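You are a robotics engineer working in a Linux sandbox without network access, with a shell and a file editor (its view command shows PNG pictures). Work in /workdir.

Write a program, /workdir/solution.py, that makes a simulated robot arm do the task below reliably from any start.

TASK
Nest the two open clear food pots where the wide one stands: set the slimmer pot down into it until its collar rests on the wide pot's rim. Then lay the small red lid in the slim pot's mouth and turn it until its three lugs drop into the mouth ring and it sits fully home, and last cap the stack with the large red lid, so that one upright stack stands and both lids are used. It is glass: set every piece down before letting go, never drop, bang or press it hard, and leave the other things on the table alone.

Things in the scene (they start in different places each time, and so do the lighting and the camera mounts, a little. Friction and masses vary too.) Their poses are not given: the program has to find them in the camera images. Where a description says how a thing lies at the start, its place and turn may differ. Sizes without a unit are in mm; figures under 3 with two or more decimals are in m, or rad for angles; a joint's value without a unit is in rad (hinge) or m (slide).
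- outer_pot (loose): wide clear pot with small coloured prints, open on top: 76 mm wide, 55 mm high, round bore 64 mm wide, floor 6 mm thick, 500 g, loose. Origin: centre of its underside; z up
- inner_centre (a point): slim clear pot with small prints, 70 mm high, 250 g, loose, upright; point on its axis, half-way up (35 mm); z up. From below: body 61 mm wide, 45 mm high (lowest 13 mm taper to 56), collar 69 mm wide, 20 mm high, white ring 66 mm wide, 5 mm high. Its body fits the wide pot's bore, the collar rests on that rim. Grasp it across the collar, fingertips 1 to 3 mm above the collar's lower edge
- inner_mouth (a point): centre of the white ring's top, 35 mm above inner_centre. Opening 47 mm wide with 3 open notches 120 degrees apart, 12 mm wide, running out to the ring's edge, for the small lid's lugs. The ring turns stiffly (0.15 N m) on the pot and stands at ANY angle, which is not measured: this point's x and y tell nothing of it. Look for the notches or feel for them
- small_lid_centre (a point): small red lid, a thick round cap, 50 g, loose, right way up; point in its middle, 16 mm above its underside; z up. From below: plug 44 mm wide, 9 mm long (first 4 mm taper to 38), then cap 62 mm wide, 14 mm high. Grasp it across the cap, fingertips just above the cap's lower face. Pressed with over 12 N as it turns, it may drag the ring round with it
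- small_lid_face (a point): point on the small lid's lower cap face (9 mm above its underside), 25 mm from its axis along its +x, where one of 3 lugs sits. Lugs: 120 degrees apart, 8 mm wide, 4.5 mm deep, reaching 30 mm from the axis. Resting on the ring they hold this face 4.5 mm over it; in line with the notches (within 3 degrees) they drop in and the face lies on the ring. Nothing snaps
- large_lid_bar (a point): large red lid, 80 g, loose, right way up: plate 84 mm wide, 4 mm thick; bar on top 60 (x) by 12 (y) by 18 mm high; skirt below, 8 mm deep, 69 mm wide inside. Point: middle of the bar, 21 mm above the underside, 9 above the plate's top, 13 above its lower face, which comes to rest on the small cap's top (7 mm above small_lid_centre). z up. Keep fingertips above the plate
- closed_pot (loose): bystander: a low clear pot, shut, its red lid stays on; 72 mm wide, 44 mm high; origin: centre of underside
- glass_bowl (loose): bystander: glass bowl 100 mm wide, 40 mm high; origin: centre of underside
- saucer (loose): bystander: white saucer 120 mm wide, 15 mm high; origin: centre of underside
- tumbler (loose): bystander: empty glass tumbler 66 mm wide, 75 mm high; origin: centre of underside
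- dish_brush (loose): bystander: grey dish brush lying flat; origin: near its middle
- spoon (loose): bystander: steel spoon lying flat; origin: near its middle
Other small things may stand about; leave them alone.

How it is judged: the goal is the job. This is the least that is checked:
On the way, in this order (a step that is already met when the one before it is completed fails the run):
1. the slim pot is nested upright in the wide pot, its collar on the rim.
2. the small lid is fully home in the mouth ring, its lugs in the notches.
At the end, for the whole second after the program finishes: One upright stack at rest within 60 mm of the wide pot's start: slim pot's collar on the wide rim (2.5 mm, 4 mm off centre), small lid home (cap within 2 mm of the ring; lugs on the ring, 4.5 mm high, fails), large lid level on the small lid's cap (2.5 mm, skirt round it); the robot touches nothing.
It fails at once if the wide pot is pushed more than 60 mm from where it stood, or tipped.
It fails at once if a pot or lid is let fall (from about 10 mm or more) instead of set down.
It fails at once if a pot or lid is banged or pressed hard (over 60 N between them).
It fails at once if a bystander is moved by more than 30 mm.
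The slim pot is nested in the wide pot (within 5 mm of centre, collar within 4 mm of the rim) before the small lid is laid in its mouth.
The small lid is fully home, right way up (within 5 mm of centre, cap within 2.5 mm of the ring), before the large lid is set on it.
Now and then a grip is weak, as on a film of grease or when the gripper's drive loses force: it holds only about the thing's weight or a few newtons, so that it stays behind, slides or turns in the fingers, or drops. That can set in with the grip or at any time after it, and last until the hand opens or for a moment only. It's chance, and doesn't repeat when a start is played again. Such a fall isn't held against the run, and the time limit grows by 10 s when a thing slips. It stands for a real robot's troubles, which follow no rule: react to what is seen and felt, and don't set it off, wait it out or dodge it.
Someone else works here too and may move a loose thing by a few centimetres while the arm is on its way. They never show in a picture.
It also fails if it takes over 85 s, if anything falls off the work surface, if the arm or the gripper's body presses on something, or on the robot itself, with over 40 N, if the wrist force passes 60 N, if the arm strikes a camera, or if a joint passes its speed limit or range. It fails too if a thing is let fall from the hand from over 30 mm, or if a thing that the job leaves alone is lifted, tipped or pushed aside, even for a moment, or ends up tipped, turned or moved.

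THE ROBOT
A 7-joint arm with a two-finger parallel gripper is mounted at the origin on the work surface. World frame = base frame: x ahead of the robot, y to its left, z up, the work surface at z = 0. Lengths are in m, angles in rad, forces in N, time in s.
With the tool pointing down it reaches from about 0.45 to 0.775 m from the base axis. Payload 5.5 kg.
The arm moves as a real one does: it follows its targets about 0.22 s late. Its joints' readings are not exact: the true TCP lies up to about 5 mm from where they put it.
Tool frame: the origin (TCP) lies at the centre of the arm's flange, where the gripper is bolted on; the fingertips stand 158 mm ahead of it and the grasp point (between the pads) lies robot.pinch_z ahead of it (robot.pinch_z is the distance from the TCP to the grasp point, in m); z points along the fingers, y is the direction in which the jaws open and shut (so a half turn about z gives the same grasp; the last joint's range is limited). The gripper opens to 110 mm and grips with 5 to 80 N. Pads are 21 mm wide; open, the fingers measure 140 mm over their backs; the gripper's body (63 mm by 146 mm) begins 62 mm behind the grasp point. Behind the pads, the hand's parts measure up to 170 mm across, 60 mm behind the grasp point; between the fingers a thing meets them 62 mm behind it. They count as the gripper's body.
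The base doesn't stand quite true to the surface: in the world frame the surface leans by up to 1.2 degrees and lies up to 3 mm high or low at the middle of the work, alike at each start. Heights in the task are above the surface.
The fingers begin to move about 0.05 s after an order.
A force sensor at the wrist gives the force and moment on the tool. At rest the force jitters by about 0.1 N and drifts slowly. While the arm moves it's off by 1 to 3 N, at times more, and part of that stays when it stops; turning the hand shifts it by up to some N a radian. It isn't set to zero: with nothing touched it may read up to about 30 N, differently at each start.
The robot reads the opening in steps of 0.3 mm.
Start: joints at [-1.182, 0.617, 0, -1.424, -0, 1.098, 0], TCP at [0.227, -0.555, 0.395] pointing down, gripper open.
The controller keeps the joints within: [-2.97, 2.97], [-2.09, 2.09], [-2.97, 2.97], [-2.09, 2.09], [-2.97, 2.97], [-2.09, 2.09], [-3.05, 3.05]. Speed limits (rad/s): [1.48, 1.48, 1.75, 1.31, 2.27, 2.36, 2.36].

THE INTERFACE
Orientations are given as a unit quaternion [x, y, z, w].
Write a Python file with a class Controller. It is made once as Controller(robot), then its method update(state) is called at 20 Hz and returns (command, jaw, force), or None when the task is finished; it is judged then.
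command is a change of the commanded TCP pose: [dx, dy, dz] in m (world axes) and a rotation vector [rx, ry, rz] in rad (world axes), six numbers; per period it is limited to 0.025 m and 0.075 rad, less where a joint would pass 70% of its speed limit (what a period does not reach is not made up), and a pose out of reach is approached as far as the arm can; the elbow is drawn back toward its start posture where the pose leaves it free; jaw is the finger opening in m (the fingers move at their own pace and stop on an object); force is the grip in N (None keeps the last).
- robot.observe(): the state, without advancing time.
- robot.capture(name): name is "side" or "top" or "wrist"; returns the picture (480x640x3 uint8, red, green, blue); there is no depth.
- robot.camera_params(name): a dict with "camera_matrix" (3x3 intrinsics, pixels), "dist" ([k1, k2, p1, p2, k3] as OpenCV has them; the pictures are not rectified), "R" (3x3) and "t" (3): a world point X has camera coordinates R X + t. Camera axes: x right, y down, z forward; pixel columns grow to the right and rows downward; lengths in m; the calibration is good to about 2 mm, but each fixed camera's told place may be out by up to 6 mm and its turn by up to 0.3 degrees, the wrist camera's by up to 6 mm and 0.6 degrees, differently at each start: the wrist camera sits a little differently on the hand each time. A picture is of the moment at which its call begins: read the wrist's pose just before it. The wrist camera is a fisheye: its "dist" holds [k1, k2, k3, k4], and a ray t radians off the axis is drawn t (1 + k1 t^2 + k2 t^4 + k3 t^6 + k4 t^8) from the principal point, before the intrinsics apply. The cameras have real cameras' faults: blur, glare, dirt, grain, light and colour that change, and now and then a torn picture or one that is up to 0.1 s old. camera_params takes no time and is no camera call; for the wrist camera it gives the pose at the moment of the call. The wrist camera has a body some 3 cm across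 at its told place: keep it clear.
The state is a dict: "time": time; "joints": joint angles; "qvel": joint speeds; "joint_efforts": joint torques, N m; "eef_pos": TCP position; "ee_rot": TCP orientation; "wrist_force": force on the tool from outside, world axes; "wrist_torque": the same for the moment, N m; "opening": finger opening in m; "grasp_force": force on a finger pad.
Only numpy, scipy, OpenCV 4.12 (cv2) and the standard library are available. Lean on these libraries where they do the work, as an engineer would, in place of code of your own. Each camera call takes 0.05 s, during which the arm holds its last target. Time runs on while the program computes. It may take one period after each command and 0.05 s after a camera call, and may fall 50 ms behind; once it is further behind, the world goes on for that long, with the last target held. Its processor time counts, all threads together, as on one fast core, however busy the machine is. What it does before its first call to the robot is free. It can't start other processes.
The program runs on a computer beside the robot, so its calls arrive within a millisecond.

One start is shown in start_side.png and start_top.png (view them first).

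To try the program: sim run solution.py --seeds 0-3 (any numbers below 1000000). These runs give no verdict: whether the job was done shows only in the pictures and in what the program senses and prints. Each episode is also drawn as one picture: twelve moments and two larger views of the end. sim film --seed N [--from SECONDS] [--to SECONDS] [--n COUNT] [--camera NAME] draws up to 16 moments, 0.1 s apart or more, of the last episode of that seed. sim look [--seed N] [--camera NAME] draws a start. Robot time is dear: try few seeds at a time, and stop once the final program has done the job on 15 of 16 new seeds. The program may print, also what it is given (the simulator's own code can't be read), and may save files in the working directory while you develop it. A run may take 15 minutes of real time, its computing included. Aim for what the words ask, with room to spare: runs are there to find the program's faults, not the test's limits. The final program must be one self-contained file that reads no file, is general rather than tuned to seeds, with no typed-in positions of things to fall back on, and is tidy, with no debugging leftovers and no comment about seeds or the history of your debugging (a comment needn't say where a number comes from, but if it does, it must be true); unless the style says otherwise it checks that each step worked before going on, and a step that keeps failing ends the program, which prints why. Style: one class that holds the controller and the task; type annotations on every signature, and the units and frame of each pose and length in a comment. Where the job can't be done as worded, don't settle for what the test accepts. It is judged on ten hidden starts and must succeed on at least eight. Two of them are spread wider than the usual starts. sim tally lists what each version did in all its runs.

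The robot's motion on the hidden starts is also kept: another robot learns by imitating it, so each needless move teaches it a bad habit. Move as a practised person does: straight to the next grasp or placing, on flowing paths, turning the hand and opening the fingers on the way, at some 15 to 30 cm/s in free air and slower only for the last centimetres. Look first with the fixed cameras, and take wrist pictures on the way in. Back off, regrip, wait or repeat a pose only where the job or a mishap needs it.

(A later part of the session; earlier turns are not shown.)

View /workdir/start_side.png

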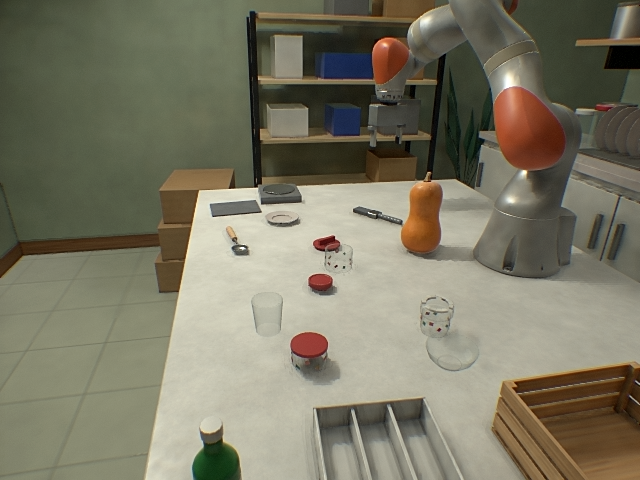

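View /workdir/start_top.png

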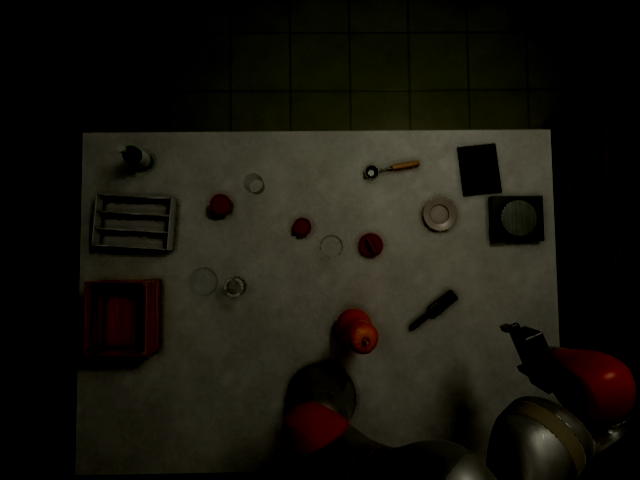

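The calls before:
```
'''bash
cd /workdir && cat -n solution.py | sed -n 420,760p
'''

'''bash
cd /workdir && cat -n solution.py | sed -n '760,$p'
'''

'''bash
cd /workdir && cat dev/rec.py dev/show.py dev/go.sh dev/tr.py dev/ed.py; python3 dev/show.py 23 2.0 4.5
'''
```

```text
   420	                    cost += np.clip(1 - gap / 0.025, 0, None) ** 2 * 3
   421	        return float(yaws[np.argmin(cost)])
   422	
   423	    def _grasp_height(self, name: str, yaw: float) -> float:
   424	        """Height of the fingertips on a piece (m, piece frame) at a yaw (rad, table frame).
   425	
   426	        The large lid is taken higher where the gripper's body would come down on the stack.
   427	        """
   428	        stack = np.abs((self.pieces["wide"].pos - self.pieces[name].pos) @ self._turn(yaw))  # m, hand axes
   429	        gap = max(stack[0] - 0.032, stack[1] - 0.085) - SIZES["small"][0]
   430	        on_surface = self.pieces[name].level < 0.005
   431	        return MOVES[name].tips + (name == "large" and on_surface) * np.interp(gap, (0.005, 0.015), (0.007, 0.0))
   432	
   433	    def _nearest_yaw(self, yaw: float, place: Array) -> float:
   434	        """yaw or its half turn (rad, table frame), whichever the wrist reaches sooner at place (m, table frame)."""
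   435	        bearing = np.arctan2(place[1], place[0])
   436	        middle = np.clip(self.ref[3], bearing - 0.9, bearing + 0.9)
   437	        return float(middle + self._wrap(2 * (yaw - middle)) / 2)
   438	
   439	    def _carry_height(self, name: str) -> float:
   440	        """The fingertips' height (m, table frame) that takes the held piece over the stack and the tumbler."""
   441	        return max(0.085, MOVES[name].entry + 0.02) - self.offset[2]
   442	
   443	    def _carry_yaw(self) -> float:
   444	        """The yaw (rad, table frame) at the stack: the present one, if it leaves the wrist room."""
   445	        wide = self.pieces["wide"].pos
   446	        bearing = np.arctan2(wide[1], wide[0])
   447	        return float(np.clip(self.ref[3], bearing - 2.0, bearing + 2.0))
   448	
   449	    # ------------------------------------------------------------------ motion
   450	
   451	    def _travel(self, target: str | None, aim: Callable[[], Array], gate: float, cruise: float,
   452	                jaw: float | None = None) -> Steps:
   453	        """Arch over the other things to aim() (x, y, z in m, yaw in rad, table frame), watching the target.
   454	
   455	        The fingertips cross at the height cruise (m, table frame) and stay gate (m) above the aim until
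   456	        the target is confirmed beneath them. jaw (m) is set on the way. An empty hand ends at rest,
   457	        a full one still sinking slowly. Returns whether the hand arrived.
   458	        """
   459	        label = LABELS[target or self.held]
   460	        margin = 0.0015 if self.held else 0.004  # m off the aim at which the last descent may start
   461	        clear = -np.inf if self.held else min(self.clear_height, cruise - 0.005)
   462	        aligned, start, waiting_since = False, self.time, self.time
   463	        while self.time < start + 12.0:
   464	            goal = aim()
   465	            reach = np.linalg.norm(goal[:2])
   466	            goal[:2] *= np.clip(reach, *REACH) / reach
   467	            away = np.linalg.norm(goal[:2] - self.ref[:2]) + 0.025 * abs(goal[3] - self.ref[3])
   468	            above = self.ref[2] - goal[2]
   469	            settling = aligned and not self.held and above < 0.002
   470	            self.watch = [target] if target and not settling and (self.held or away < 0.25) else []
   471	            self.look_every = 4 if away > 0.15 else 2
   472	            if self.held and not (self._grip_is_sound() if target else self._is_gripped()):
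   473	                return False
   474	
   475	            if aligned:
   476	                aligned = away < 0.005
   477	            elif away < margin and (above > 0.003 or not self.held):
   478	                # The stack may be hidden by the piece in the hand: an earlier sighting will do after a moment.
   479	                age = np.inf if self.held and self.time > waiting_since + 0.5 else 0.6
   480	                aligned = not target or self._is_confirmed(target, margin, age)
   481	                if aligned and abs(reach - np.linalg.norm(goal[:2])) > 1.5 * margin:
   482	                    return self._fail(f"the {label} is out of reach")
   483	            if away > 0.005 or aligned:
   484	                waiting_since = self.time
   485	            elif self.time > waiting_since + 1.5:
   486	                return self._fail(f"the {label} is not seen where it was")
   487	
   488	            if aligned and self.held:
   489	                if above < 0.001:
   490	                    return True
   491	                yield from self._steer(goal - [0.0, 0.0, 0.01, 0.0], min(0.15, 0.03 + 6.0 * above))
   492	            elif aligned:
   493	                self.jaw = max(self.jaw, jaw)
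   494	                if abs(self.pos[2] - goal[2]) < 0.0012 and away < 0.0015:
   495	                    return True
   496	                yield from self._steer(goal, 0.15)
   497	            else:
   498	                arch = np.sqrt(1 - (1 - np.clip((away - margin) / 0.06, 0, 1)) ** 2)
   499	                floor = goal[2] + gate + max(cruise - goal[2] - gate, 0.0) * arch
   500	                glide = min(self.ref[2], floor + 0.35 * max(away - 0.06, 0.0))
   501	                if self.pos[2] >= clear:
   502	                    clear, self.jaw = -np.inf, jaw or self.jaw
   503	                near = away < 0.005 and (above > 0 or not self.held)
   504	                free = near or self.ref[2] >= max(floor - 0.002 - 0.035 * arch, clear)
   505	                yield from self._steer(np.r_[goal[:2], max(floor, glide, clear + 0.005), goal[3]], 0.18, free)
   506	        return self._fail(f"the hand does not get to the {label}")
   507	
   508	    def _steer(self, goal: Array, down: float = 0.1, free: bool = True) -> Steps:
   509	        """One period of smooth motion toward goal (x, y, z in m, yaw in rad, table frame).
   510	
   511	        The path curves round the robot's base. down is the greatest sinking speed (m/s). Unless free, only z moves.
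   512	        """
   513	        def approach(distance: float, top: float, brake: float) -> float:
   514	            return np.sign(distance) * min(top, np.sqrt(1.1 * brake * abs(distance)), 8.0 * abs(distance))
   515	
   516	        reach, goal_reach = np.linalg.norm(self.ref[:2]), np.linalg.norm(goal[:2])
   517	        outward = self.ref[:2] / reach
   518	        swing = self._wrap(np.arctan2(goal[1], goal[0]) - np.arctan2(outward[1], outward[0]))
   519	        way = (goal_reach - reach) * outward + swing * reach * np.array([-outward[1], outward[0]])
   520	        length = np.linalg.norm(way) + 1e-9
   521	        radial_top = np.interp(reach, (0.45, 0.6, 0.7, 0.78), (0.24, 0.19, 0.14, 0.08))
   522	        top = min(SPEED, radial_top * length / (abs(goal_reach - reach) + 1e-9))
   523	        wanted = np.zeros(4)
   524	        wanted[2] = max(approach(goal[2] - self.ref[2], 0.22, ACCELERATION), -down)
   525	        if free:
   526	            wanted[:2] = way / length * approach(length, top, ACCELERATION)
   527	            turn = goal[3] - self.ref[3]
   528	            pace = np.clip(1.4 * abs(turn) * top / (length + 0.03), 0.3, TURN_SPEED)
   529	            wanted[3] = approach(turn, pace, TURN_ACCELERATION)
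   530	        change = wanted - self.ref_rate
   531	        change[:2] /= max(1.0, np.linalg.norm(change[:2]) / (ACCELERATION * self.dt))
   532	        limits = np.array([ACCELERATION, TURN_ACCELERATION]) * self.dt
   533	        change[2:] = np.clip(change[2:], -limits, limits)
   534	        self.ref_rate += change
   535	        self.ref = self.ref + self.ref_rate * self.dt
   536	        yield
   537	
   538	    def _is_gripped(self) -> bool:
   539	        return self.opening > MOVES[self.held].width - 0.006
   540	
   541	    def _grip_is_sound(self) -> bool:
   542	        """Whether the held piece sits in the fingers well enough to go on. A grip that gives is tightened."""
   543	        move, slide = MOVES[self.held], self.offset - self.grasp_offset  # m, hand frame
   544	        if not self._is_gripped():
   545	            return self._fail("it slipped out of the fingers")
   546	        if slide[2] < -0.002 or self.squeeze < 0.7 * move.grip:
   547	            self.grip = 2 * move.grip
   548	        just_lifted = np.linalg.norm(self.pos[:2] - self.pieces[self.held].pos[:2]) < 0.02
   549	        if just_lifted and slide[2] < -move.play or slide[2] > 0.005 or abs(slide[0]) > 0.007 or abs(self.lean) > 0.08:
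   550	            return self._fail("it slid in the fingers")
   551	        return self.time < self.held_seen + 1.5 or self._fail("it is not seen in the fingers")
   552	
   553	    def _is_confirmed(self, name: str, margin: float, age: float) -> bool:
   554	        """Whether a piece's place is known well within margin (m), and was seen within the last age (s)."""
   555	        piece = self.pieces[name]
   556	        return piece.sightings >= 2 and piece.doubt < 0.8 * margin and self.time - piece.seen < age
   557	
   558	    # ------------------------------------------------------------------ geometry and cameras
   559	
   560	    @staticmethod
   561	    def _wrap(angle: Any) -> Any:
   562	        return (angle + np.pi) % (2 * np.pi) - np.pi
   563	
   564	    @staticmethod
   565	    def _turn(yaw: float) -> Array:
   566	        return cv2.Rodrigues(np.array([0.0, 0.0, yaw]))[0]
   567	
   568	    def _told_camera(self, name: str) -> Camera:
   569	        """A camera as the robot tells it, in the table frame."""
   570	        told = self.robot.camera_params(name)
   571	        centre = self.table_R.T @ (-told["R"].T @ told["t"] - self.table_origin)
   572	        return Camera(K=told["camera_matrix"], dist=np.asarray(told["dist"], float), fisheye=name == "wrist",
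   573	                      R=told["R"] @ self.table_R, centre=centre)
   574	
   575	    @staticmethod
   576	    def _moved(camera: Camera, R: Array, origin: Array) -> Camera:
   577	        """The camera in a parent frame, in which its present frame has the axes R and the origin (m)."""
   578	        return Camera(**{**vars(camera), "R": camera.R @ R.T, "centre": origin + R @ camera.centre})
   579	
   580	    @staticmethod
   581	    def _project(camera: Camera, points: Array) -> Array:
   582	        """Pixels of points (m, the camera's frame of reference); a fixed camera's are those of its rectified picture."""
   583	        local = (points - camera.centre) @ camera.R.T
   584	        flat = local[..., :2] / local[..., 2:]
   585	        if camera.fisheye:
   586	            return cv2.fisheye.distortPoints(flat.reshape(-1, 1, 2), camera.K, camera.dist).reshape(flat.shape)
   587	        return flat * np.diag(camera.K)[:2] + camera.K[:2, 2]
   588	
   589	    @staticmethod
   590	    def _rays(camera: Camera, pixels: Array) -> Array:
   591	        """Unit rays through the wrist camera's pixels, in its frame of reference."""
   592	        flat = cv2.fisheye.undistortPoints(pixels.reshape(-1, 1, 2).astype(float), camera.K, camera.dist)
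   593	        rays = np.c_[flat.reshape(-1, 2), np.ones(len(pixels))] @ camera.R
   594	        return rays / np.linalg.norm(rays, axis=1, keepdims=True)
   595	
   596	    @staticmethod
   597	    def _sample(image: Array, pixels: Array) -> Array:
   598	        return map_coordinates(image, [pixels[..., 1], pixels[..., 0]], order=1, mode="nearest")
   599	
   600	    # ------------------------------------------------------------------ the wrist camera's mount
   601	
   602	    def _calibrate_eye(self) -> bool:
   603	        """Find where the wrist camera really sits by fitting the edges of the open hand in its picture."""
   604	        told = self._moved(self._told_camera("wrist"), self.R.T, -self.R.T @ self.pos)
   605	        points, along, inward = self._hand_edges()
   606	        spread = np.array([0.003] * 3 + [0.0045] * 3)  # m and rad
   607	
   608	        def mounted(error: Array) -> Camera:
   609	            return Camera(**{**vars(told), "R": cv2.Rodrigues(error[3:])[0] @ told.R, "centre": told.centre + error[:3]})
   610	
   611	        pixels = self._project(told, points)
   612	        normals = (self._project(told, points + 1e-4 * along) - pixels)[:, ::-1] * [-1, 1]
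   613	        normals *= -np.sign(np.sum((self._project(told, points + 1e-4 * inward) - pixels) * normals, 1))[:, None]
   614	        normals /= np.linalg.norm(normals, axis=1, keepdims=True)
   615	        on_body = points[:, 2] == BODY_Z
   616	        sideways = np.arange(-0.009, 0.0091, 0.00075)
   617	        shifts = np.array(list(product(sideways, sideways, sideways[::2])))
   618	        slopes = np.stack([self._project(told, points - 1e-3 * axis) - pixels for axis in np.eye(3)], -1) / 1e-3
   619	        spots = np.rint(pixels[~on_body] + np.einsum("pij,sj->spi", slopes[~on_body], shifts, optimize=True)).astype(int)
   620	
   621	        for _ in range(ATTEMPTS):
   622	            grey = cv2.cvtColor(cv2.medianBlur(self.robot.capture("wrist"), 3), cv2.COLOR_RGB2GRAY)
   623	            grey = cv2.GaussianBlur(grey.astype(np.float32), (0, 0), 0.7)
   624	            soft = cv2.GaussianBlur(np.log(grey + 10), (0, 0), 1.5)
   625	            rise = sum(cv2.Sobel(soft, -1, 1 - k, k)[spots[..., 1], spots[..., 0]] * normals[~on_body, k] for k in (0, 1))
   626	            error = np.r_[shifts[np.argmax(np.clip(rise, -0.3, 0.5).sum(1))], np.zeros(3)]
   627	            for reach in (np.where(on_body, 16.0, 4.0), np.where(on_body, 8.0, 3.0), 2.0):
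   628	                edges, weights = self._edges_near(grey, self._project(mounted(error), points), normals, reach)
   629	
   630	                def misfit(error: Array) -> Array:
   631	                    gaps = np.sum((self._project(mounted(error), points) - edges) * normals, 1)
   632	                    return np.r_[gaps * weights / 0.5, error / spread]
   633	
   634	                fit = least_squares(misfit, error, x_scale=spread, loss="soft_l1", max_nfev=12)
   635	                error = fit.x
   636	            self.eye = mounted(error)
   637	            if np.mean((np.abs(fit.fun[:-6]) < 1.2) & (weights > 0.3)) > 0.55:
   638	                return True
   639	        return self._fail("the wrist camera does not show the hand's outline")
   640	
   641	    @staticmethod
   642	    def _hand_edges() -> tuple[Array, Array, Array]:
   643	        """Points on the fully open hand's edges (m, hand frame), the edges' directions and their dark sides."""
   644	        edges = [((BODY_X, -0.02, BODY_Z), (BODY_X, 0.02, BODY_Z), (-1, 0, 0), 20)]
   645	        for side in (1, -1):
   646	            face, root, back = side * 0.055, side * (0.055 + PAD_Y), side * (0.055 + FINGER_Y)
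   647	            edges += [((PAD_X, face, 0), (-PAD_X, face, 0), (0, 0, 1), 12),
   648	                      ((-PAD_X, face, 0), (-PAD_X, face, PAD_Z), (1, 0, 0), 12),
   649	                      ((PAD_X, root, 0), (PAD_X, root, PAD_Z), (0, -side, 0), 10),
   650	                      ((PAD_X, root, PAD_Z), (-PAD_X, root, PAD_Z), (0, 0, -1), 10),
   651	                      ((FINGER_X, back, 0.002), (FINGER_X, back, 0.048), (0, -side, 0), 16),
   652	                      ((FINGER_X, root, 0.0002), (FINGER_X, back, 0.0002), (0, 0, 1), 6)]
   653	        rows = [(np.add(a, share * np.subtract(b, a)), np.subtract(b, a) / np.linalg.norm(np.subtract(b, a)), dark)
   654	                for a, b, dark, count in edges for share in np.linspace(0.15, 0.85, count)]
   655	        return tuple(np.array(column, float) for column in zip(*rows))
   656	
   657	    def _edges_near(self, grey: Array, pixels: Array, normals: Array, reach: Any) -> tuple[Array, Array]:
   658	        """The strongest dark-to-light edge within reach (pixels) along each normal, and its weight (0 to 1)."""
   659	        steps = np.arange(-np.max(reach), np.max(reach) + 0.01, 0.25)
   660	        line = pixels[:, None] + steps[:, None] * normals[:, None]
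   661	        rise = self._sample(grey, line + 0.7 * normals[:, None]) - self._sample(grey, line - 0.7 * normals[:, None])
   662	        rise *= np.abs(steps) <= np.reshape(reach, (-1, 1))
   663	        peak = rise.max(1)
   664	        share = np.clip(rise - 0.6 * peak[:, None], 0, None) * (np.abs(steps - steps[rise.argmax(1), None]) < 2)
   665	        return pixels + normals * (share @ steps / (share.sum(1) + 1e-9))[:, None], np.clip(peak / 5, 0, 1)
   666	
   667	    # ------------------------------------------------------------------ the fixed cameras
   668	
   669	    def _survey(self, names: list[str]) -> bool:
   670	        """Find the named pieces, standing on the surface, in the side and top pictures."""
   671	        side, top = self._told_camera("side"), self._told_camera("top")
   672	        views = []
   673	        for camera, name, count in ((side, "side", 3), (top, "top", 1)):
   674	            picture = sum(self.robot.capture(name).astype(np.float32) for _ in range(count)) / count
   675	            views.append(cv2.undistort(picture, camera.K, camera.dist))
   676	        side_view, top_view = views
   677	        top_grey = cv2.GaussianBlur(np.log(top_view.mean(2) + 8), (0, 0), 0.8)
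   678	        edges = self._on_grid(cv2.magnitude(cv2.Sobel(top_grey, -1, 1, 0), cv2.Sobel(top_grey, -1, 0, 1)), top, 0.05)
   679	        busy = np.clip(edges / (np.median(edges) + 0.01) / 2 - 1, 0, 1)
   680	        self.clutter = cv2.GaussianBlur(busy, (0, 0), 0.008 / GRID_STEP)
   681	
   682	        spots = self._spot_maps(side_view)
   683	        side_red, top_red = self._redness(side_view), self._redness(top_view)
   684	        side_relief = np.abs(cv2.Laplacian(cv2.GaussianBlur(np.log(side_view[..., 0] + 10), (0, 0), 0.8), -1))
   685	        options, yaws = {}, {}
   686	        for name in names:
   687	            if name in PRINTS:
   688	                ring = np.zeros((41, 41), np.float32)
   689	                cv2.circle(ring, (20, 20), round((SIZES[name][0] - 0.003) / GRID_STEP), 1.0, 3)
   690	                from_side, yaws[name] = self._print_score(name, spots, side)
   691	                from_top = 0.15 * cv2.filter2D(busy, -1, ring / ring.sum())
   692	            else:
   693	                from_side, from_top = self._disc_score(name, side_red, side), self._disc_score(name, top_red, top)
   694	            options[name] = self._peaks(from_side, from_top)
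   695	            for peak, place in product(options[name], self.pieces[name].absent):
   696	                peak.score -= 0.6 * (np.linalg.norm(peak.place - place) < 0.04)
   697	            if name in ("large", "closed"):  # alike in outline, but the closed pot's lid is smooth
   698	                relief = cv2.blur(self._on_grid(side_relief, side, DISCS[name][2] + 0.003), (13, 13))
   699	                for peak in options[name]:
   700	                    rough = np.clip(np.log(relief[peak.cell] / 0.025 + 1e-3), -1.5, 1.0)
   701	                    peak.score += 0.12 * rough * (1 if name == "large" else -1)
   702	
   703	        def merit(choice: tuple[SimpleNamespace, ...]) -> float:
   704	            return sum(peak.score for peak in choice) - np.sum(pdist(np.array([peak.place for peak in choice])) < 0.055)
   705	
   706	        best = dict(zip(names, max(product(*options.values()), key=merit)))
   707	        # The side camera sees the surface at a flat angle; where both see a lid, the top one places it better.
   708	        shifts = [peak.shift for peak in best.values() if peak.shift is not None]
   709	        shift = 0.8 * np.median(shifts, 0) if shifts else np.zeros(2)
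   710	        for name, peak in best.items():
   711	            if name in LABELS and peak.score < (0.55 if name in PRINTS else 0.3):
   712	                return self._fail(f"the fixed cameras do not show the {LABELS[name]}")
   713	            piece = self.pieces[name]
   714	            piece.pos, piece.doubt, piece.sightings = np.r_[peak.place + shift, piece.level], 0.01, 0
   715	            if name in PRINTS:
   716	                piece.yaw = float(yaws[name][peak.cell])
   717	            elif name == "large":
   718	                view, camera = (side_view, side) if peak.shift is None else (top_view, top)
   719	                piece.yaw, _ = self._find_bar(view[..., 0], camera, piece.pos)
   720	        return True
   721	
   722	    @staticmethod
   723	    def _on_grid(image: Array, camera: Camera, height: float) -> Array:
   724	        """A fixed camera's rectified picture laid on the search grid at a height (m, table frame)."""
   725	        cell_to_table = np.array([[0, GRID_STEP, GRID_ORIGIN[0]], [GRID_STEP, 0, GRID_ORIGIN[1]], [0, 0, height]])
   726	        homography = camera.K @ camera.R @ (cell_to_table - np.outer(camera.centre, [0, 0, 1]))
   727	        return cv2.warpPerspective(image, homography, GRID_SHAPE[::-1], flags=cv2.INTER_LINEAR | cv2.WARP_INVERSE_MAP)
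   728	
   729	    @staticmethod
   730	    def _peaks(from_side: Array, from_top: Array) -> list[SimpleNamespace]:
   731	        """The best three places by the side camera (m, table frame), helped by the top one's scores nearby.
   732	
   733	        shift (m) leads to where the top camera has the piece, if it shows it well.
   734	        """
   735	        rows, columns = 5, 9  # cells by which the cameras may disagree
   736	        score = from_side + cv2.dilate(from_top, np.ones((2 * rows + 1, 2 * columns + 1), np.uint8)) * (from_side > 0.1)
   737	        padded = np.pad(from_top, ((rows, rows), (columns, columns)))
   738	        peaks = []
   739	        for _ in range(3):
   740	            _, value, _, (j, i) = cv2.minMaxLoc(score)
   741	            _, seen, _, (dj, di) = cv2.minMaxLoc(padded[i:i + 2 * rows + 1, j:j + 2 * columns + 1])
   742	            shift = GRID_STEP * np.array([di - rows, dj - columns]) if seen > 0.5 else None
   743	            peaks.append(SimpleNamespace(cell=(i, j), place=GRID_ORIGIN + GRID_STEP * np.array([i, j]), score=value, shift=shift))
   744	            cv2.circle(score, (j, i), round(0.055 / GRID_STEP), -1.0, -1)
   745	        return peaks
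   746	
   747	    @staticmethod
   748	    def _spot_maps(picture: Array) -> list[Array]:
   749	        """For each print colour, how much each pixel looks like a small spot of it (0 to 1)."""
   750	        red, green, blue = cv2.split(cv2.GaussianBlur(np.log(picture + 12), (0, 0), 1.0))
   751	        maps = []
   752	        for dark in (green - 0.4 * red, red - 0.4 * green, blue - 0.4 * red):
   753	            xx, yy, xy = (cv2.Sobel(dark, -1, *order) for order in ((2, 0), (0, 2), (1, 1)))
   754	            maps.append(np.clip(((xx + yy) / 2 - cv2.magnitude((xx - yy) / 2, xy)) / 0.07, 0, 1))
   755	        return maps
   756	
   757	    def _print_score(self, name: str, spots: list[Array], camera: Camera) -> tuple[Array, Array]:
   758	        """The share of a pot's prints found with the pot on each grid cell, and its best yaw there (rad, table frame)."""
   759	        prints, pad = self._new_piece(name).prints, 16
   760	        layers = [np.pad(self._on_grid(spots[colour], camera, z), pad) for colour, z in zip(PRINT_COLOURS, prints[:, 2])]
```

```text
   760	        layers = [np.pad(self._on_grid(spots[colour], camera, z), pad) for colour, z in zip(PRINT_COLOURS, prints[:, 2])]
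   761	        best, yaws = np.zeros((2, *GRID_SHAPE), np.float32)
   762	        for yaw in np.linspace(0, 2 * np.pi, 66, endpoint=False):
   763	            total = np.zeros(GRID_SHAPE, np.float32)
   764	            for layer, (i, j, _) in zip(layers, np.rint(prints @ self._turn(yaw).T / GRID_STEP).astype(int) + pad):
   765	                total += layer[i:i + GRID_SHAPE[0], j:j + GRID_SHAPE[1]]
   766	            yaws[total > best] = yaw
   767	            np.maximum(best, total, out=best)
   768	        return best / len(prints), yaws
   769	
   770	    @staticmethod
   771	    def _redness(picture: Array) -> Array:
   772	        """How much each pixel of a fixed camera's picture has the lids' red (0 to 1)."""
   773	        white = np.median(picture[160:360:4, 180:460:4].reshape(-1, 3), 0) + 3
   774	        red, green, blue = cv2.split((picture + 3) / (white / white.mean()))
   775	        return np.clip((red - green - 2 * np.maximum(green - blue, 0)) / (red + 0.25 * white.mean()) / 0.3, 0, 1)
   776	
   777	    def _disc_score(self, name: str, redness: Array, camera: Camera) -> Array:
   778	        """How well a lid on each grid cell has red just inside its outline and none just outside (0 to 1)."""
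   779	        radius, low, high = DISCS[name]
   780	        core = cv2.blur(self._on_grid(redness, camera, (low + high) / 2), (13, 13))
   781	        cells = np.argwhere(core > 0.55)[:6000]
   782	        centres = np.c_[GRID_ORIGIN + GRID_STEP * cells, np.zeros(len(cells))]
   783	        angles = np.linspace(0, 2 * np.pi, 24, endpoint=False)
   784	        outward = np.c_[np.cos(angles), np.sin(angles), np.zeros(24)]
   785	        rim = centres[:, None] + radius * outward
   786	        rim[..., 2] = np.where((camera.centre - centres) @ outward.T > 0, low, high)
   787	        pixels = self._project(camera, rim)
   788	        normals = (np.roll(pixels, 1, 1) - np.roll(pixels, -1, 1))[..., ::-1] * [-1, 1]
   789	        normals /= np.linalg.norm(normals, axis=2, keepdims=True)
   790	        normals *= np.sign(np.sum(normals * (pixels - pixels.mean(1, keepdims=True)), 2, keepdims=True))
   791	        score = np.zeros(GRID_SHAPE, np.float32)
   792	        score[tuple(cells.T)] = np.mean(self._sample(redness, pixels - 0.8 * normals)
   793	                                        - self._sample(redness, pixels + 1.6 * normals), 1)
   794	        return score
   795	
   796	    def _find_bar(self, red: Array, camera: Camera, pos: Array, hidden: Array | None = None) -> tuple[float, float]:
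   797	        """The direction (rad) and contrast of the longest straight edges on a large lid at pos (m), table frame."""
   798	        across = np.arange(-32, 33) * 0.001
   799	        pixels = self._project(camera, pos + np.stack([*np.meshgrid(across, across), np.full((65, 65), 0.024)], -1))
   800	        patch = np.log(self._sample(red, pixels) + 10).astype(np.float32)
   801	        if hidden is not None:
   802	            patch[self._sample(cv2.dilate(hidden, np.ones((5, 5), np.uint8)), pixels) > 0] = np.nan
   803	        angles, scores = np.arange(0.0, 180.0, 2.0), []
   804	        for angle in angles:
   805	            turned = cv2.warpAffine(patch, cv2.getRotationMatrix2D((32, 32), angle, 1.0), (65, 65))
   806	            scores.append(np.var(np.nansum(np.diff(turned[14:51, 8:57], axis=0), 1) / 49))
   807	        weights = np.clip(np.array(scores) - 0.8 * max(scores), 0, None)
   808	        return float(np.angle(weights @ np.exp(2j * np.radians(angles))) / 2), float(np.sqrt(max(scores)))
   809	
   810	    # ------------------------------------------------------------------ the wrist camera
   811	
   812	    def _look(self) -> None:
   813	        """Take a wrist picture and update the held piece and the watched ones."""
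   814	        picture = self.robot.capture("wrist")
   815	        camera = self._moved(self.eye, self.R, self.pos)
   816	        maps, hidden = self._chroma(picture), self._hand_mask()
   817	        names = {*self.watch, self.held}
   818	        blobs = self._print_blobs(maps, hidden) if names & set(PRINTS) else None
   819	        outlines = self._red_outlines(maps, hidden) if names & set(DISCS) else None
   820	
   821	        def find(piece: Piece, view: Camera, prior: Array, doubt: Array, radius: float) -> Array | None:
   822	            nonlocal blobs
   823	            if piece.name in DISCS:
   824	                return self._fit_disc(piece.name, view, outlines, prior, doubt, radius)
   825	            fit = self._fit_prints(piece, view, blobs, prior, doubt, radius)
   826	            if fit is None:
   827	                return None
   828	            blobs = np.delete(blobs, fit.used, 0)
   829	            return fit.pose
   830	
   831	        if self.held:
   832	            doubt = np.array([0.003, 0.001, 0.006, 0.2, 0.004 if self.held in PRINTS else 1e-4])
   833	            pose = find(self.pieces[self.held], self.eye, np.r_[self.offset, self.held_yaw, self.lean], doubt, 0.012)
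   834	            if pose is not None:
   835	                self.offsets.append(pose[:3])
   836	                offset = np.median(self.offsets, 0)
   837	                slid = np.any(np.abs(offset - self.grasp_offset - [0.0, 0.0, 0.001]) > [0.0012, 0.0012, 0.003])
   838	                self.offset = offset if slid else self.grasp_offset
   839	                self.held_seen, self.held_yaw, self.lean = self.time, pose[3], pose[4]
   840	        for name in self.watch:
   841	            piece = self.pieces[name]
   842	            doubt = np.array([0.05, 0.05, piece.slack, 1.0, 1e-4])
   843	            pose = find(piece, camera, np.r_[piece.pos[:2], piece.level, piece.yaw, 0.0], doubt, 0.075)
   844	            if pose is None or self._is_taken(name, pose[:2]):
   845	                continue
   846	            if name == "large":
   847	                pose[3], contrast = self._find_bar(picture[..., 0].astype(np.float32), camera, pose[:3], hidden)
   848	                if contrast < 0.012:  # no bar: the closed pot's lid, or a poor view
   849	                    continue
   850	            self._note_sighting(piece, pose, np.linalg.norm(pose[:3] - camera.centre))
   851	
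   852	    def _is_taken(self, name: str, place: Array) -> bool:
   853	        """Whether a piece on the surface cannot be at place (m, table frame) because another stands there."""
   854	        standing = [piece for piece in self.pieces.values() if piece.level < 0.005 and piece.name != self.held]
   855	        return (any(piece.name == name for piece in standing)
   856	                and any(np.linalg.norm(piece.pos[:2] - place) < 0.04 for piece in standing if piece.name != name))
   857	
   858	    def _note_sighting(self, piece: Piece, pose: Array, distance: float) -> None:
   859	        """Filter a sighting (m, rad, table frame) from a distance (m) into a piece's place."""
   860	        # A late picture shows the piece shifted along with the hand: take out what lateness can explain.
   861	        drift = self.velocity + np.cross([0.0, 0.0, self.yaw_rate], pose[:3] - self.pos)  # m/s
   862	        speed = np.linalg.norm(drift)
   863	        surprise = pose[:3] - piece.pos
   864	        if piece.sightings and surprise @ drift > 0.0015 * speed:
   865	            surprise -= drift * min(surprise @ drift / speed**2, 0.1)
   866	        doubt = 0.015 * distance**2 + 0.012 * np.linalg.norm(drift * [1.0, 1.0, 0.4])  # m
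   867	        size, expected = np.linalg.norm(surprise[:2]), np.hypot(piece.doubt, doubt)
   868	        if size > max(0.005, 3.0 * expected):  # it has been moved
   869	            piece.pos, piece.doubt, piece.sightings = pose[:3], 2.0 * doubt, 1
   870	        else:
   871	            gain = (piece.doubt / expected) ** 2
   872	            piece.pos = piece.pos + gain * surprise
   873	            piece.doubt = np.hypot(piece.doubt * np.sqrt(1 - gain), 0.0003)
   874	            piece.sightings += 1
   875	        piece.yaw, piece.seen = pose[3], self.time
   876	
   877	    @staticmethod
   878	    def _chroma(picture: Array) -> SimpleNamespace:
   879	        """Maps of a wrist picture, balanced to the surface's colour.
   880	
   881	        red: red minus green. redness and yellowness: red minus green and yellow minus blue, relative
   882	        to the brightness and to the surroundings. spikes: where hot pixels were taken out.
   883	        """
   884	        around = np.array([[1, 1, 1], [1, 0, 1], [1, 1, 1]], np.uint8)
   885	        clean = cv2.min(cv2.max(picture, cv2.erode(picture, around)), cv2.dilate(picture, around))
   886	        spikes = cv2.dilate(cv2.cvtColor(cv2.absdiff(picture, clean), cv2.COLOR_RGB2GRAY), np.ones((3, 3), np.uint8)) > 10
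   887	        coarse = cv2.resize(clean, (80, 60), interpolation=cv2.INTER_AREA)
   888	        white = np.median(coarse[:42].reshape(-1, 3), 0) + 1
   889	        red, green, blue = cv2.split(cv2.transform(clean.astype(np.float32), np.diag(1 / white)))
   890	        light = (red + green + blue) / 3 + 0.28
   891	
   892	        def without_cast(chroma: Array) -> Array:
   893	            cast = cv2.resize(chroma, (40, 30), interpolation=cv2.INTER_AREA)
   894	            cast = cv2.medianBlur(np.where(np.abs(cast) < 0.04, cast, 0).astype(np.float32), 5)
   895	            return chroma - cv2.resize(cast, (640, 480))
   896	
   897	        redness = without_cast((red - green) / light)
   898	        return SimpleNamespace(red=redness * light, redness=redness, spikes=spikes,
   899	                               yellowness=without_cast(((red + green) / 2 - blue) / light))
   900	
   901	    def _hand_mask(self) -> Array:
   902	        """Where the fingers, the gripper's body or the picture's border hide the scene."""
   903	        mask = np.ones((480, 640), np.uint8)
   904	        mask[3:-3, 3:-3] = 0
   905	        for side in (1, -1):
   906	            face = self.opening / 2 - 0.001
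   907	            box = product((-0.012, 0.012), (side * face, side * (face + FINGER_Y + 0.002)), (-0.001, 0.04, BODY_Z))
   908	            corners = np.rint(self._project(self.eye, np.array(list(box)))).astype(np.int32)
   909	            cv2.fillConvexPoly(mask, cv2.convexHull(corners), 1)
   910	        edge = self._project(self.eye, np.linspace((BODY_X + 0.001, -0.08, BODY_Z), (BODY_X + 0.001, 0.08, BODY_Z), 17))
   911	        cv2.fillPoly(mask, [np.rint(np.r_[edge, [[edge[-1, 0], 600], [edge[0, 0], 600]]]).astype(np.int32)], 1)
   912	        return mask
   913	
   914	    @staticmethod
   915	    def _print_blobs(maps: SimpleNamespace, hidden: Array) -> Array:
   916	        """Small coloured patches as rows of column, row (pixels) and colour."""
   917	        redness = maps.redness
   918	        threshold = max(0.022, 6.0 * float(np.quantile(np.abs(redness[:340:4, ::4]), 0.4)))
   919	        lids = cv2.morphologyEx((redness > 0.06).astype(np.uint8), cv2.MORPH_OPEN, np.ones((23, 23), np.uint8))
   920	        hidden = hidden | cv2.dilate(lids, cv2.getStructuringElement(cv2.MORPH_ELLIPSE, (9, 9)))
   921	        blobs = []
   922	        for sign in (1, -1):
   923	            strength = sign * redness
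   924	            _, labels, boxes, _ = cv2.connectedComponentsWithStats(((strength > threshold) & (hidden == 0)).astype(np.uint8))
   925	            for k in np.argsort(-boxes[:, 4])[:60]:
   926	                x, y, w, h, area = boxes[k]
   927	                if not 12 <= area <= 900:
   928	                    continue
   929	                window = np.s_[y:y + h, x:x + w]
   930	                patch = strength[window] * (labels[window] == k)
   931	                if patch.max() > 1.5 * threshold:
   932	                    weight = np.clip(patch / patch.max() - 0.3, 0, 0.3)
   933	                    yellow = np.sum(weight * maps.yellowness[window]) > 1.05 * np.sum(weight * patch)
   934	                    row, column = center_of_mass(weight)
   935	                    if area > 50 or not maps.spikes[round(y + row), round(x + column)]:
   936	                        blobs.append((x + column, y + row, GREEN if sign < 0 else YELLOW if yellow else RED))
   937	        return np.array(blobs).reshape(-1, 3)
   938	
   939	    @staticmethod
   940	    def _red_outlines(maps: SimpleNamespace, hidden: Array) -> list[Array]:
   941	        """The pixels on the free outline of each large red patch, where its red has fallen to half."""
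   942	        near = cv2.getStructuringElement(cv2.MORPH_ELLIPSE, (7, 7))
   943	        tinted = (maps.redness > 0.035).astype(np.uint8)
   944	        red = (tinted & (maps.red > 0.5 * cv2.dilate(maps.red, near)) | cv2.erode(tinted, near)) & (hidden == 0)
   945	        red = cv2.morphologyEx(red, cv2.MORPH_OPEN, near)
   946	        blocked = cv2.dilate(hidden, near)
   947	        outlines = [line[:, 0] for line in cv2.findContours(red, cv2.RETR_EXTERNAL, cv2.CHAIN_APPROX_NONE)[0]]
   948	        outlines = [line[blocked[line[:, 1], line[:, 0]] == 0] for line in outlines]
   949	        return [line[::2] for line in outlines if len(line) > 80]
   950	
   951	    def _axes(self, pose: Array) -> Array:
   952	        """A piece's axes from its pose: x, y, z (m), yaw and lean about the frame's y (rad)."""
   953	        return cv2.Rodrigues(np.array([0.0, pose[4], 0.0]))[0] @ self._turn(pose[3])
   954	
   955	    def _fit_prints(self, piece: Piece, camera: Camera, blobs: Array, prior: Array, doubt: Array,
   956	                    radius: float) -> SimpleNamespace | None:
   957	        """A pot's pose from its prints, within radius (m) of the prior, and the blobs that it explains.
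   958	
   959	        Poses and their doubt are as in _axes, in the camera's frame of reference.
   960	        """
   961	        if len(blobs) < 3:
   962	            return None
   963	        rays = self._rays(camera, blobs[:, :2])
   964	        alike = piece.colours[:, None] == blobs[:, 2]
   965	
   966	        def bearings(pose: Array) -> Array:
   967	            lines = piece.prints @ self._axes(pose).T + pose[:3] - camera.centre
   968	            return lines / np.linalg.norm(lines, axis=1, keepdims=True)
   969	
   970	        def refine(pose: Array) -> SimpleNamespace | None:
   971	            centre = np.r_[prior[:3], pose[3], prior[4]]
   972	            for reach in (6.0, 3.0, 2.0):
   973	                gaps = np.linalg.norm(bearings(pose)[:, None] - rays, axis=2) * camera.K[0, 0] + 1e3 * ~alike
   974	                nearest = gaps.argmin(1)
   975	                seen = np.flatnonzero((gaps.min(1) < reach) & (gaps.argmin(0)[nearest] == np.arange(len(gaps))))
   976	                if len(seen) < 3:
   977	                    return None
   978	                if reach > 2.0:
   979	                    def misfit(pose: Array) -> Array:
   980	                        off = (bearings(pose)[seen] - rays[nearest[seen]]).ravel() * camera.K[0, 0] / 0.6
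   981	                        return np.r_[off, self._gaussian((pose - centre) / doubt)]
   982	
   983	                    pose = least_squares(misfit, pose, x_scale=np.minimum(doubt, 0.01), loss="soft_l1", max_nfev=8).x
   984	            # Fewer prints will do for a pot that is turned, or turned and placed, as expected.
   985	            unturned = abs(pose[3] - prior[3]) < 0.15
   986	            unmoved = unturned and np.linalg.norm(pose[:2] - prior[:2]) < 0.004
   987	            merit = np.sum(1 - (gaps.min(1)[seen] / 4) ** 2) + 1.5 * unturned + 0.6 * unmoved
   988	            return SimpleNamespace(pose=pose, used=nearest[seen], merit=merit)
   989	
   990	        found = [refine(prior)]
   991	        if found[0] is None or found[0].merit < 8.0:
   992	            found += [refine(start) for start in self._print_votes(piece, camera, rays, alike, prior, radius)]
   993	        return max((fit for fit in found if fit and fit.merit > 4.7), key=lambda fit: fit.merit, default=None)
   994	
   995	    def _print_votes(self, piece: Piece, camera: Camera, rays: Array, alike: Array, prior: Array,
   996	                     radius: float) -> list[Array]:
   997	        """Likely poses, as in _fit_prints: each blob paired with each print of its colour votes at every turn."""
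   998	        prints, seen = np.nonzero(alike)
   999	        reach = (prior[2] + piece.prints[prints, 2] - camera.centre[2]) / rays[seen, 2]
  1000	        spots = (camera.centre + rays[seen] * reach[:, None])[:, :2] @ [1, 1j] - complex(*prior[:2])
  1001	        near = np.argsort(np.abs(spots))[:min(140, np.sum(np.abs(spots) < radius + 0.04))]
  1002	        if len(near) < 4:
  1003	            return []
  1004	        turns = np.linspace(-np.pi, np.pi, 72, endpoint=False)
  1005	        votes = spots[near] - np.exp(1j * (prior[3] + turns))[:, None] * (piece.prints[prints[near], :2] @ [1, 1j])
  1006	        votes = votes.astype(np.complex64)
  1007	        support = np.clip(1 - (np.abs(votes[:, :, None] - votes[:, None]) / 0.004) ** 2, 0, None).sum(2)
  1008	        support = (support + 1.5 * (np.abs(turns) < 0.1)[:, None]) * (np.abs(votes) < radius)
  1009	        starts = []
  1010	        for _ in range(3):
  1011	            turn, vote = np.unravel_index(np.argmax(support), support.shape)
  1012	            best = votes[turn, vote]
  1013	            support[(np.abs(self._wrap(turns - turns[turn])) < 0.3)[:, None] & (np.abs(votes - best) < 0.008)] = 0
  1014	            starts.append(prior + [best.real, best.imag, 0.0, turns[turn], 0.0])
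  1015	        return starts
  1016	
  1017	    @staticmethod
  1018	    def _gaussian(score: Array) -> Array:
  1019	        """A residual that costs score squared under the soft_l1 loss, so that a prior stays quadratic."""
  1020	        return score * np.sqrt(1 + score**2 / 4)
  1021	
  1022	    def _fit_disc(self, name: str, camera: Camera, outlines: list[Array], prior: Array, doubt: Array,
  1023	                  radius: float) -> Array | None:
  1024	        """A lid's pose from its outline, within radius (m) of the prior; poses as in _fit_prints."""
  1025	        if not outlines:
  1026	            return None
  1027	        size, low, high = DISCS[name]
  1028	        rays = self._rays(camera, np.vstack(outlines))
  1029	        spots = (camera.centre + rays * ((prior[2] + (low + high) / 2 - camera.centre[2]) / rays[:, 2])[:, None])[:, :2]
  1030	        near = np.linalg.norm(spots - prior[:2], axis=1) < radius + size + 0.01
  1031	        rays, spots = rays[near], spots[near]
  1032	        if len(rays) < 30:
  1033	            return None
  1034	        # Each outline point votes for the centres one radius from it.
  1035	        cell = 0.002
  1036	        half = round((radius + size + 0.012) / cell)
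  1037	        votes = np.zeros((2 * half + 1,) * 2, np.float32)
  1038	        votes[tuple(np.rint((spots - prior[:2]) / cell).astype(int).T + half)] = 1
  1039	        span = np.hypot(*np.mgrid[-25:26, -25:26]) * cell
  1040	        votes = cv2.filter2D(votes, -1, np.exp(-((span - size - 0.001) / 0.002) ** 2), borderType=cv2.BORDER_CONSTANT)
  1041	        votes *= np.hypot(*np.mgrid[-half:half + 1, -half:half + 1]) * cell < radius
  1042	        jump = (np.array(np.unravel_index(np.argmax(votes), votes.shape)) - half) * cell
  1043	
  1044	        def offsets(pose: Array, rays: Array) -> Array:
  1045	            """Where each ray passes nearest to the axis within the disc's thickness (m, piece frame)."""
  1046	            axes = self._axes(pose)
  1047	            eye, lines = (camera.centre - pose[:3]) @ axes, rays @ axes
  1048	            steps = np.clip(-(lines[:, :2] @ eye[:2]) / (np.sum(lines[:, :2] ** 2, 1) + 1e-12),
  1049	                            (high - eye[2]) / lines[:, 2], (low - eye[2]) / lines[:, 2])
  1050	            return eye[:2] + steps[:, None] * lines[:, :2]
  1051	
  1052	        def gaps(pose: Array, rays: Array) -> Array:
  1053	            return np.linalg.norm(offsets(pose, rays), axis=1) - size
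  1054	
  1055	        def misfit(pose: Array, rays: Array) -> Array:
  1056	            return np.r_[gaps(pose, rays) / 0.0004, self._gaussian((pose - prior) / doubt)]
  1057	
  1058	        def refine(pose: Array, reach: float) -> Array:
  1059	            for limit in (reach, 0.0008):
  1060	                pose = least_squares(misfit, pose, args=(rays[np.abs(gaps(pose, rays)) < limit],),
  1061	                                     x_scale=np.minimum(doubt, 0.01), loss="soft_l1", max_nfev=8).x
  1062	            return pose
  1063	
  1064	        # Another red thing may run into the outline, so a fit that keeps close to the prior competes with a wider one.
  1065	        poses = (refine(prior, 0.001), refine(prior + np.r_[jump, 0.0, 0.0, 0.0], 0.004))
  1066	        pose = max(poses, key=lambda pose: np.sum(np.exp(-(gaps(pose, rays) / 0.0004) ** 2)))
  1067	        rim = offsets(pose, rays[np.abs(gaps(pose, rays)) < 0.0009])
  1068	        sectors = np.unique(np.floor(np.arctan2(rim[:, 1], rim[:, 0]) * 18 / np.pi))
  1069	        return pose if len(sectors) >= 17 and abs(pose[2] - prior[2]) < 0.02 else None
```

```text
import sys,os,pickle,time,numpy as np,importlib.util,traceback
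spec=importlib.util.spec_from_file_location('sol','/workdir/solution.py'); S=importlib.util.module_from_spec(spec); sys.modules['sol']=S; spec.loader.exec_module(S)
np.set_printoptions(precision=3,suppress=True,linewidth=220)
class Proxy:
    def __init__(s,r): s.r=r; s.ims=[]; s.c=None; s.dir=f'/workdir/data/run_{os.getpid()}'; os.makedirs(s.dir); print('FILE',s.dir); s.n=0
    def __getattr__(s,n): return getattr(s.r,n)
    def capture(s,n):
        im=s.r.capture(n); np.save(f'{s.dir}/{len(s.ims)}.npy',im); s.ims.append(dict(name=n,t=s.c.time,st=s.c.st,par=s.r.camera_params(n))); return im
class Controller(S.Controller):
    def __init__(s,r):
        s.px=Proxy(r); s.px.c=s; super().__init__(s.px); s.log=[]; s.dbg_held=s.dbg_fit=None
    def _look(s):
        import copy
        pre=dict(watch=s.watch,held=s.held,offset=s.offset.copy(),lean=s.lean,held_yaw=s.held_yaw,pieces={k:dict(vars(p),pos=p.pos.copy(),sightings=None) for k,p in s.pieces.items()},pos=s.pos,R=s.R,vel=s.velocity,opening=s.opening)
        s.fits=[]; t=time.process_time(); super()._look()
        s.px.ims[-1].update(pre,fits=s.fits,post={k:(p.pos.copy(),p.doubt) for k,p in s.pieces.items()},cpu=time.process_time()-t)
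    def _fit_disc(s,n,cam,*a):
        p=super()._fit_disc(n,cam,*a); s.fits.append((n,cam is s.eye,p,0)); return p
    def _fit_prints(s,pc,cam,*a):
        f=super()._fit_prints(pc,cam,*a); s.fits.append((pc.name,cam is s.eye,f and f.pose,f and len(f.used))); return f
    def _lower(s,ex,*a):
        z=yield from super()._lower(ex,*a); s.notes.append(f'{s.held} touch {(s.pos[2]-ex)*1e3:.1f} slide {np.round((s.offset-s.grasp_offset)*1e3,1)}'); return z
    def _check_seated(s,n,*a):
        e=s.pieces[n].pos-s.pieces['wide'].pos-np.r_[s.top,s.rise+S.MOVES[n].seat]; print(f'{s.time:.1f}','; '.join(s.notes),'| seen',np.round(e*1e3,1)); s.notes=[]; return super()._check_seated(n,*a)
    def _note_sighting(s,p,pose,d):
        a=p.pos.copy(); super()._note_sighting(p,pose,d)
        if np.linalg.norm((a-p.pos)[:2])>.008: s.notes.append(f'JUMP {p.name} {s.time:.1f} {np.round((p.pos-a)*1e3)}')
    notes=[]
    def inject(s,out): return out
    def update(s,st):
        s.st=st
        try: out=super().update(st)
        except Exception: traceback.print_exc(file=sys.stdout); out=None
        g=s.job; ph=[]
        while g is not None and g.gi_frame is not None: ph.append(g.gi_code.co_name); g=g.gi_yieldfrom
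        s.log.append(dict(st,pos=s.pos,yaw=s.yaw,ref=s.ref.copy(),ph='/'.join(ph[1:]),jaw=s.jaw,held=s.held,sent=s.sent[0],fz=s.lift_forces[-1]))
        with open(s.px.dir+'/log.pkl','ab') as f: pickle.dump((s.log[-1],s.px.ims[s.px.n:],s.eye),f)
        s.px.n=len(s.px.ims)
        return out and s.inject(out)
import sys; sys.path.insert(0,'dev')
from off import *
np.set_printoptions(precision=1)
def load(sd):
    f=open(f'data/r_{sd}/log.pkl','rb'); D=pickle.load(f)
    if isinstance(D,tuple):
        f.seek(0); D=dict(log=[],ims=[])
        try:
            while True: l,i,D['eye']=pickle.load(f); D['log'].append(l); D['ims']+=i
        except (EOFError,pickle.UnpicklingError): pass
    for k,d in enumerate(D['ims']): d['file']=f'data/r_{sd}/{k}.npy'
    return D
F=lambda f: f[0]+('(H)' if f[1] else '')+(' -' if f[2] is None else f' {f[2]*[1e3,1e3,1e3,57.3,57.3]} n{f[3]}')
if __name__=='__main__':
  sd=sys.argv[1]; t0,t1=map(float,sys.argv[2:4]); D=load(sd); c=S.Controller(None); c.eye=D['eye']; out=[]
  L=[d for d in D['ims'] if 'watch' in d and t0<=d['t']<=t1]
  for d in L: w=d['post'][d['watch'][0]]; print(f"{d['t']:.2f}",d['pos']*1e3,f"v{np.linalg.norm(d['vel'])*1e3:.0f}",' | '.join(F(f) for f in d['fits']),'=>',w[0]*1e3,f"{w[1]*1e3:.1f} cpu{d['cpu']:.3f}")
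  for d in [L[int(i)] for i in np.unique(np.linspace(0,len(L)-1,9).round())]:
    im=np.load(d['file']); c.opening=d['opening']; m=c._chroma(im); h=c._hand_mask(); v=np.clip(im*(160/np.median(im[:300])),0,255).astype(np.uint8)
    v=cv2.resize(v[70:430,110:530],None,fx=1.5,fy=1.5,interpolation=cv2.INTER_CUBIC); T=lambda u:(int((u[0]-110+.5)*1.5),int((u[1]-70+.5)*1.5))
    for b in c._print_blobs(m,h): cv2.circle(v,T(b),10,[(255,0,0),(0,200,0),(255,200,0)][int(b[2])])
    for o in c._red_outlines(m,h):
        for u in o: cv2.circle(v,T(u),0,(255,255,0))
    cam=c._moved(c.eye,d['R'],d['pos'])
    for n,held,p,_ in d['fits']:
        if p is None: continue
        if n in S.PRINTS: P=d['pieces'][n]['prints']
        else: a=np.linspace(0,6.28,40); P=np.c_[S.DISCS[n][0]*np.cos(a),S.DISCS[n][0]*np.sin(a),a*0+S.DISCS[n][2]]
        for u in c._project(c.eye if held else cam,P@c._axes(p).T+p[:3]): cv2.circle(v,T(u),1,(0,255,255) if held else (0,0,255),-1)
    cv2.putText(v,f"{d['t']:.2f}",(5,20),0,.7,(0,0,0)); out.append(v)
  while len(out)%3: out.append(out[0]*0)
  cv2.imwrite('pics/a.png',np.vstack([np.hstack(out[i:i+3]) for i in range(0,len(out),3)])[...,::-1])
#!/bin/bash
# usage: go.sh seeds [program]
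sim run ${2:-dev/rec.py} --seeds $1 > data/out.txt 2>&1
awk '/^seed [0-9]+:/{s=$2; sub(":","",s)} /FILE/{system("rm -rf data/r_"s"; mv "$2" data/r_"s)}' data/out.txt
grep -v "FILE\|drawn\|printed:\|DBG survey" data/out.txt | sed 's/(forces smoothed.*limit)//'
import sys; sys.path.insert(0,'dev')
from show import *
np.set_printoptions(precision=2)
D=load(sys.argv[1]); t0,t1=map(float,sys.argv[2:4])
for l in D['log']:
    if t0<=l['time']<=t1: print(f"{l['time']:.2f} {l['ph'][:28]:28s}",l['pos']*1e3,f"ref {l['ref'][2]*1e3:.2f} yaw {np.degrees(l['yaw']):.1f}/{np.degrees(l['ref'][3]):.1f} fz {l['fz']:.2f}",l['wrist_force'][:2],f"tz {l['wrist_torque'][2]:.3f} op {l['opening']*1e3:.1f} g {l['grasp_force']:.1f}")
import re
class Ed:
    def __init__(s,f='/workdir/solution.py'): s.f=f; s.s=open(f).read()
    def r(s,a,b):
        assert s.s.count(a)==1,(s.s.count(a),a); s.s=s.s.replace(a,b)
    def fn(s,name,new):
        m=re.search(r'(    @staticmethod\n)?    def '+name+r'\(.*?(?=\n\n    (def |@static|# -----)|\n*\Z)',s.s,re.S); assert m,name
        s.s=s.s[:m.start()]+new.strip('\n')+s.s[m.end():]
    def save(s): open(s.f,'w').write(s.s)
2.85 [ 612.7 -200.   199.5] v274 slim [657.3  72.8  -0.4 350.3  -0. ] n6 => [656.8  70.5  -0.3] 5.3 cpu0.018
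3.10 [ 632.5 -143.6  180. ] v255 slim [677.8  84.2  -0.3 350.4  -0. ] n5 => [666.5  70.4   1.8] 3.8 cpu0.015
3.35 [649.1 -82.2 158.9] v273 slim [682.6  97.5  -0.6 350.7  -0. ] n5 => [670.2  71.1   4. ] 3.1 cpu0.014
3.50 [657.5 -43.9 145.4] v260 slim [678.2  85.3  -0.2 349.8  -0. ] n4 => [671.8  70.9   4.3] 2.6 cpu0.023
3.65 [664.6  -5.9 132.2] v258 slim [678.3  85.3  -0.2 349.9  -0. ] n5 => [672.9  70.8   4.5] 2.2 cpu0.025
3.80 [669.2  27.2 120.1] v210 slim [678.5  85.7  -0.8 350.   -0. ] n6 => [674.   70.7   4.6] 1.9 cpu0.026
3.95 [671.9  51.7 111.1] v152 slim [679.3  89.9  -1.7 349.9  -0. ] n8 => [675.2  72.4   4.4] 1.6 cpu0.028
4.10 [673.6  65.5  98.7] v109 slim [678.8  85.7   0.1 349.7  -0. ] n8 => [676.4  75.3   6.3] 1.2 cpu0.026
4.25 [675.   70.9  82. ] v122 slim [678.9  85.7   0.6 349.8  -0. ] n8 => [678.9  85.7   0.6] 2.9 cpu0.025
```

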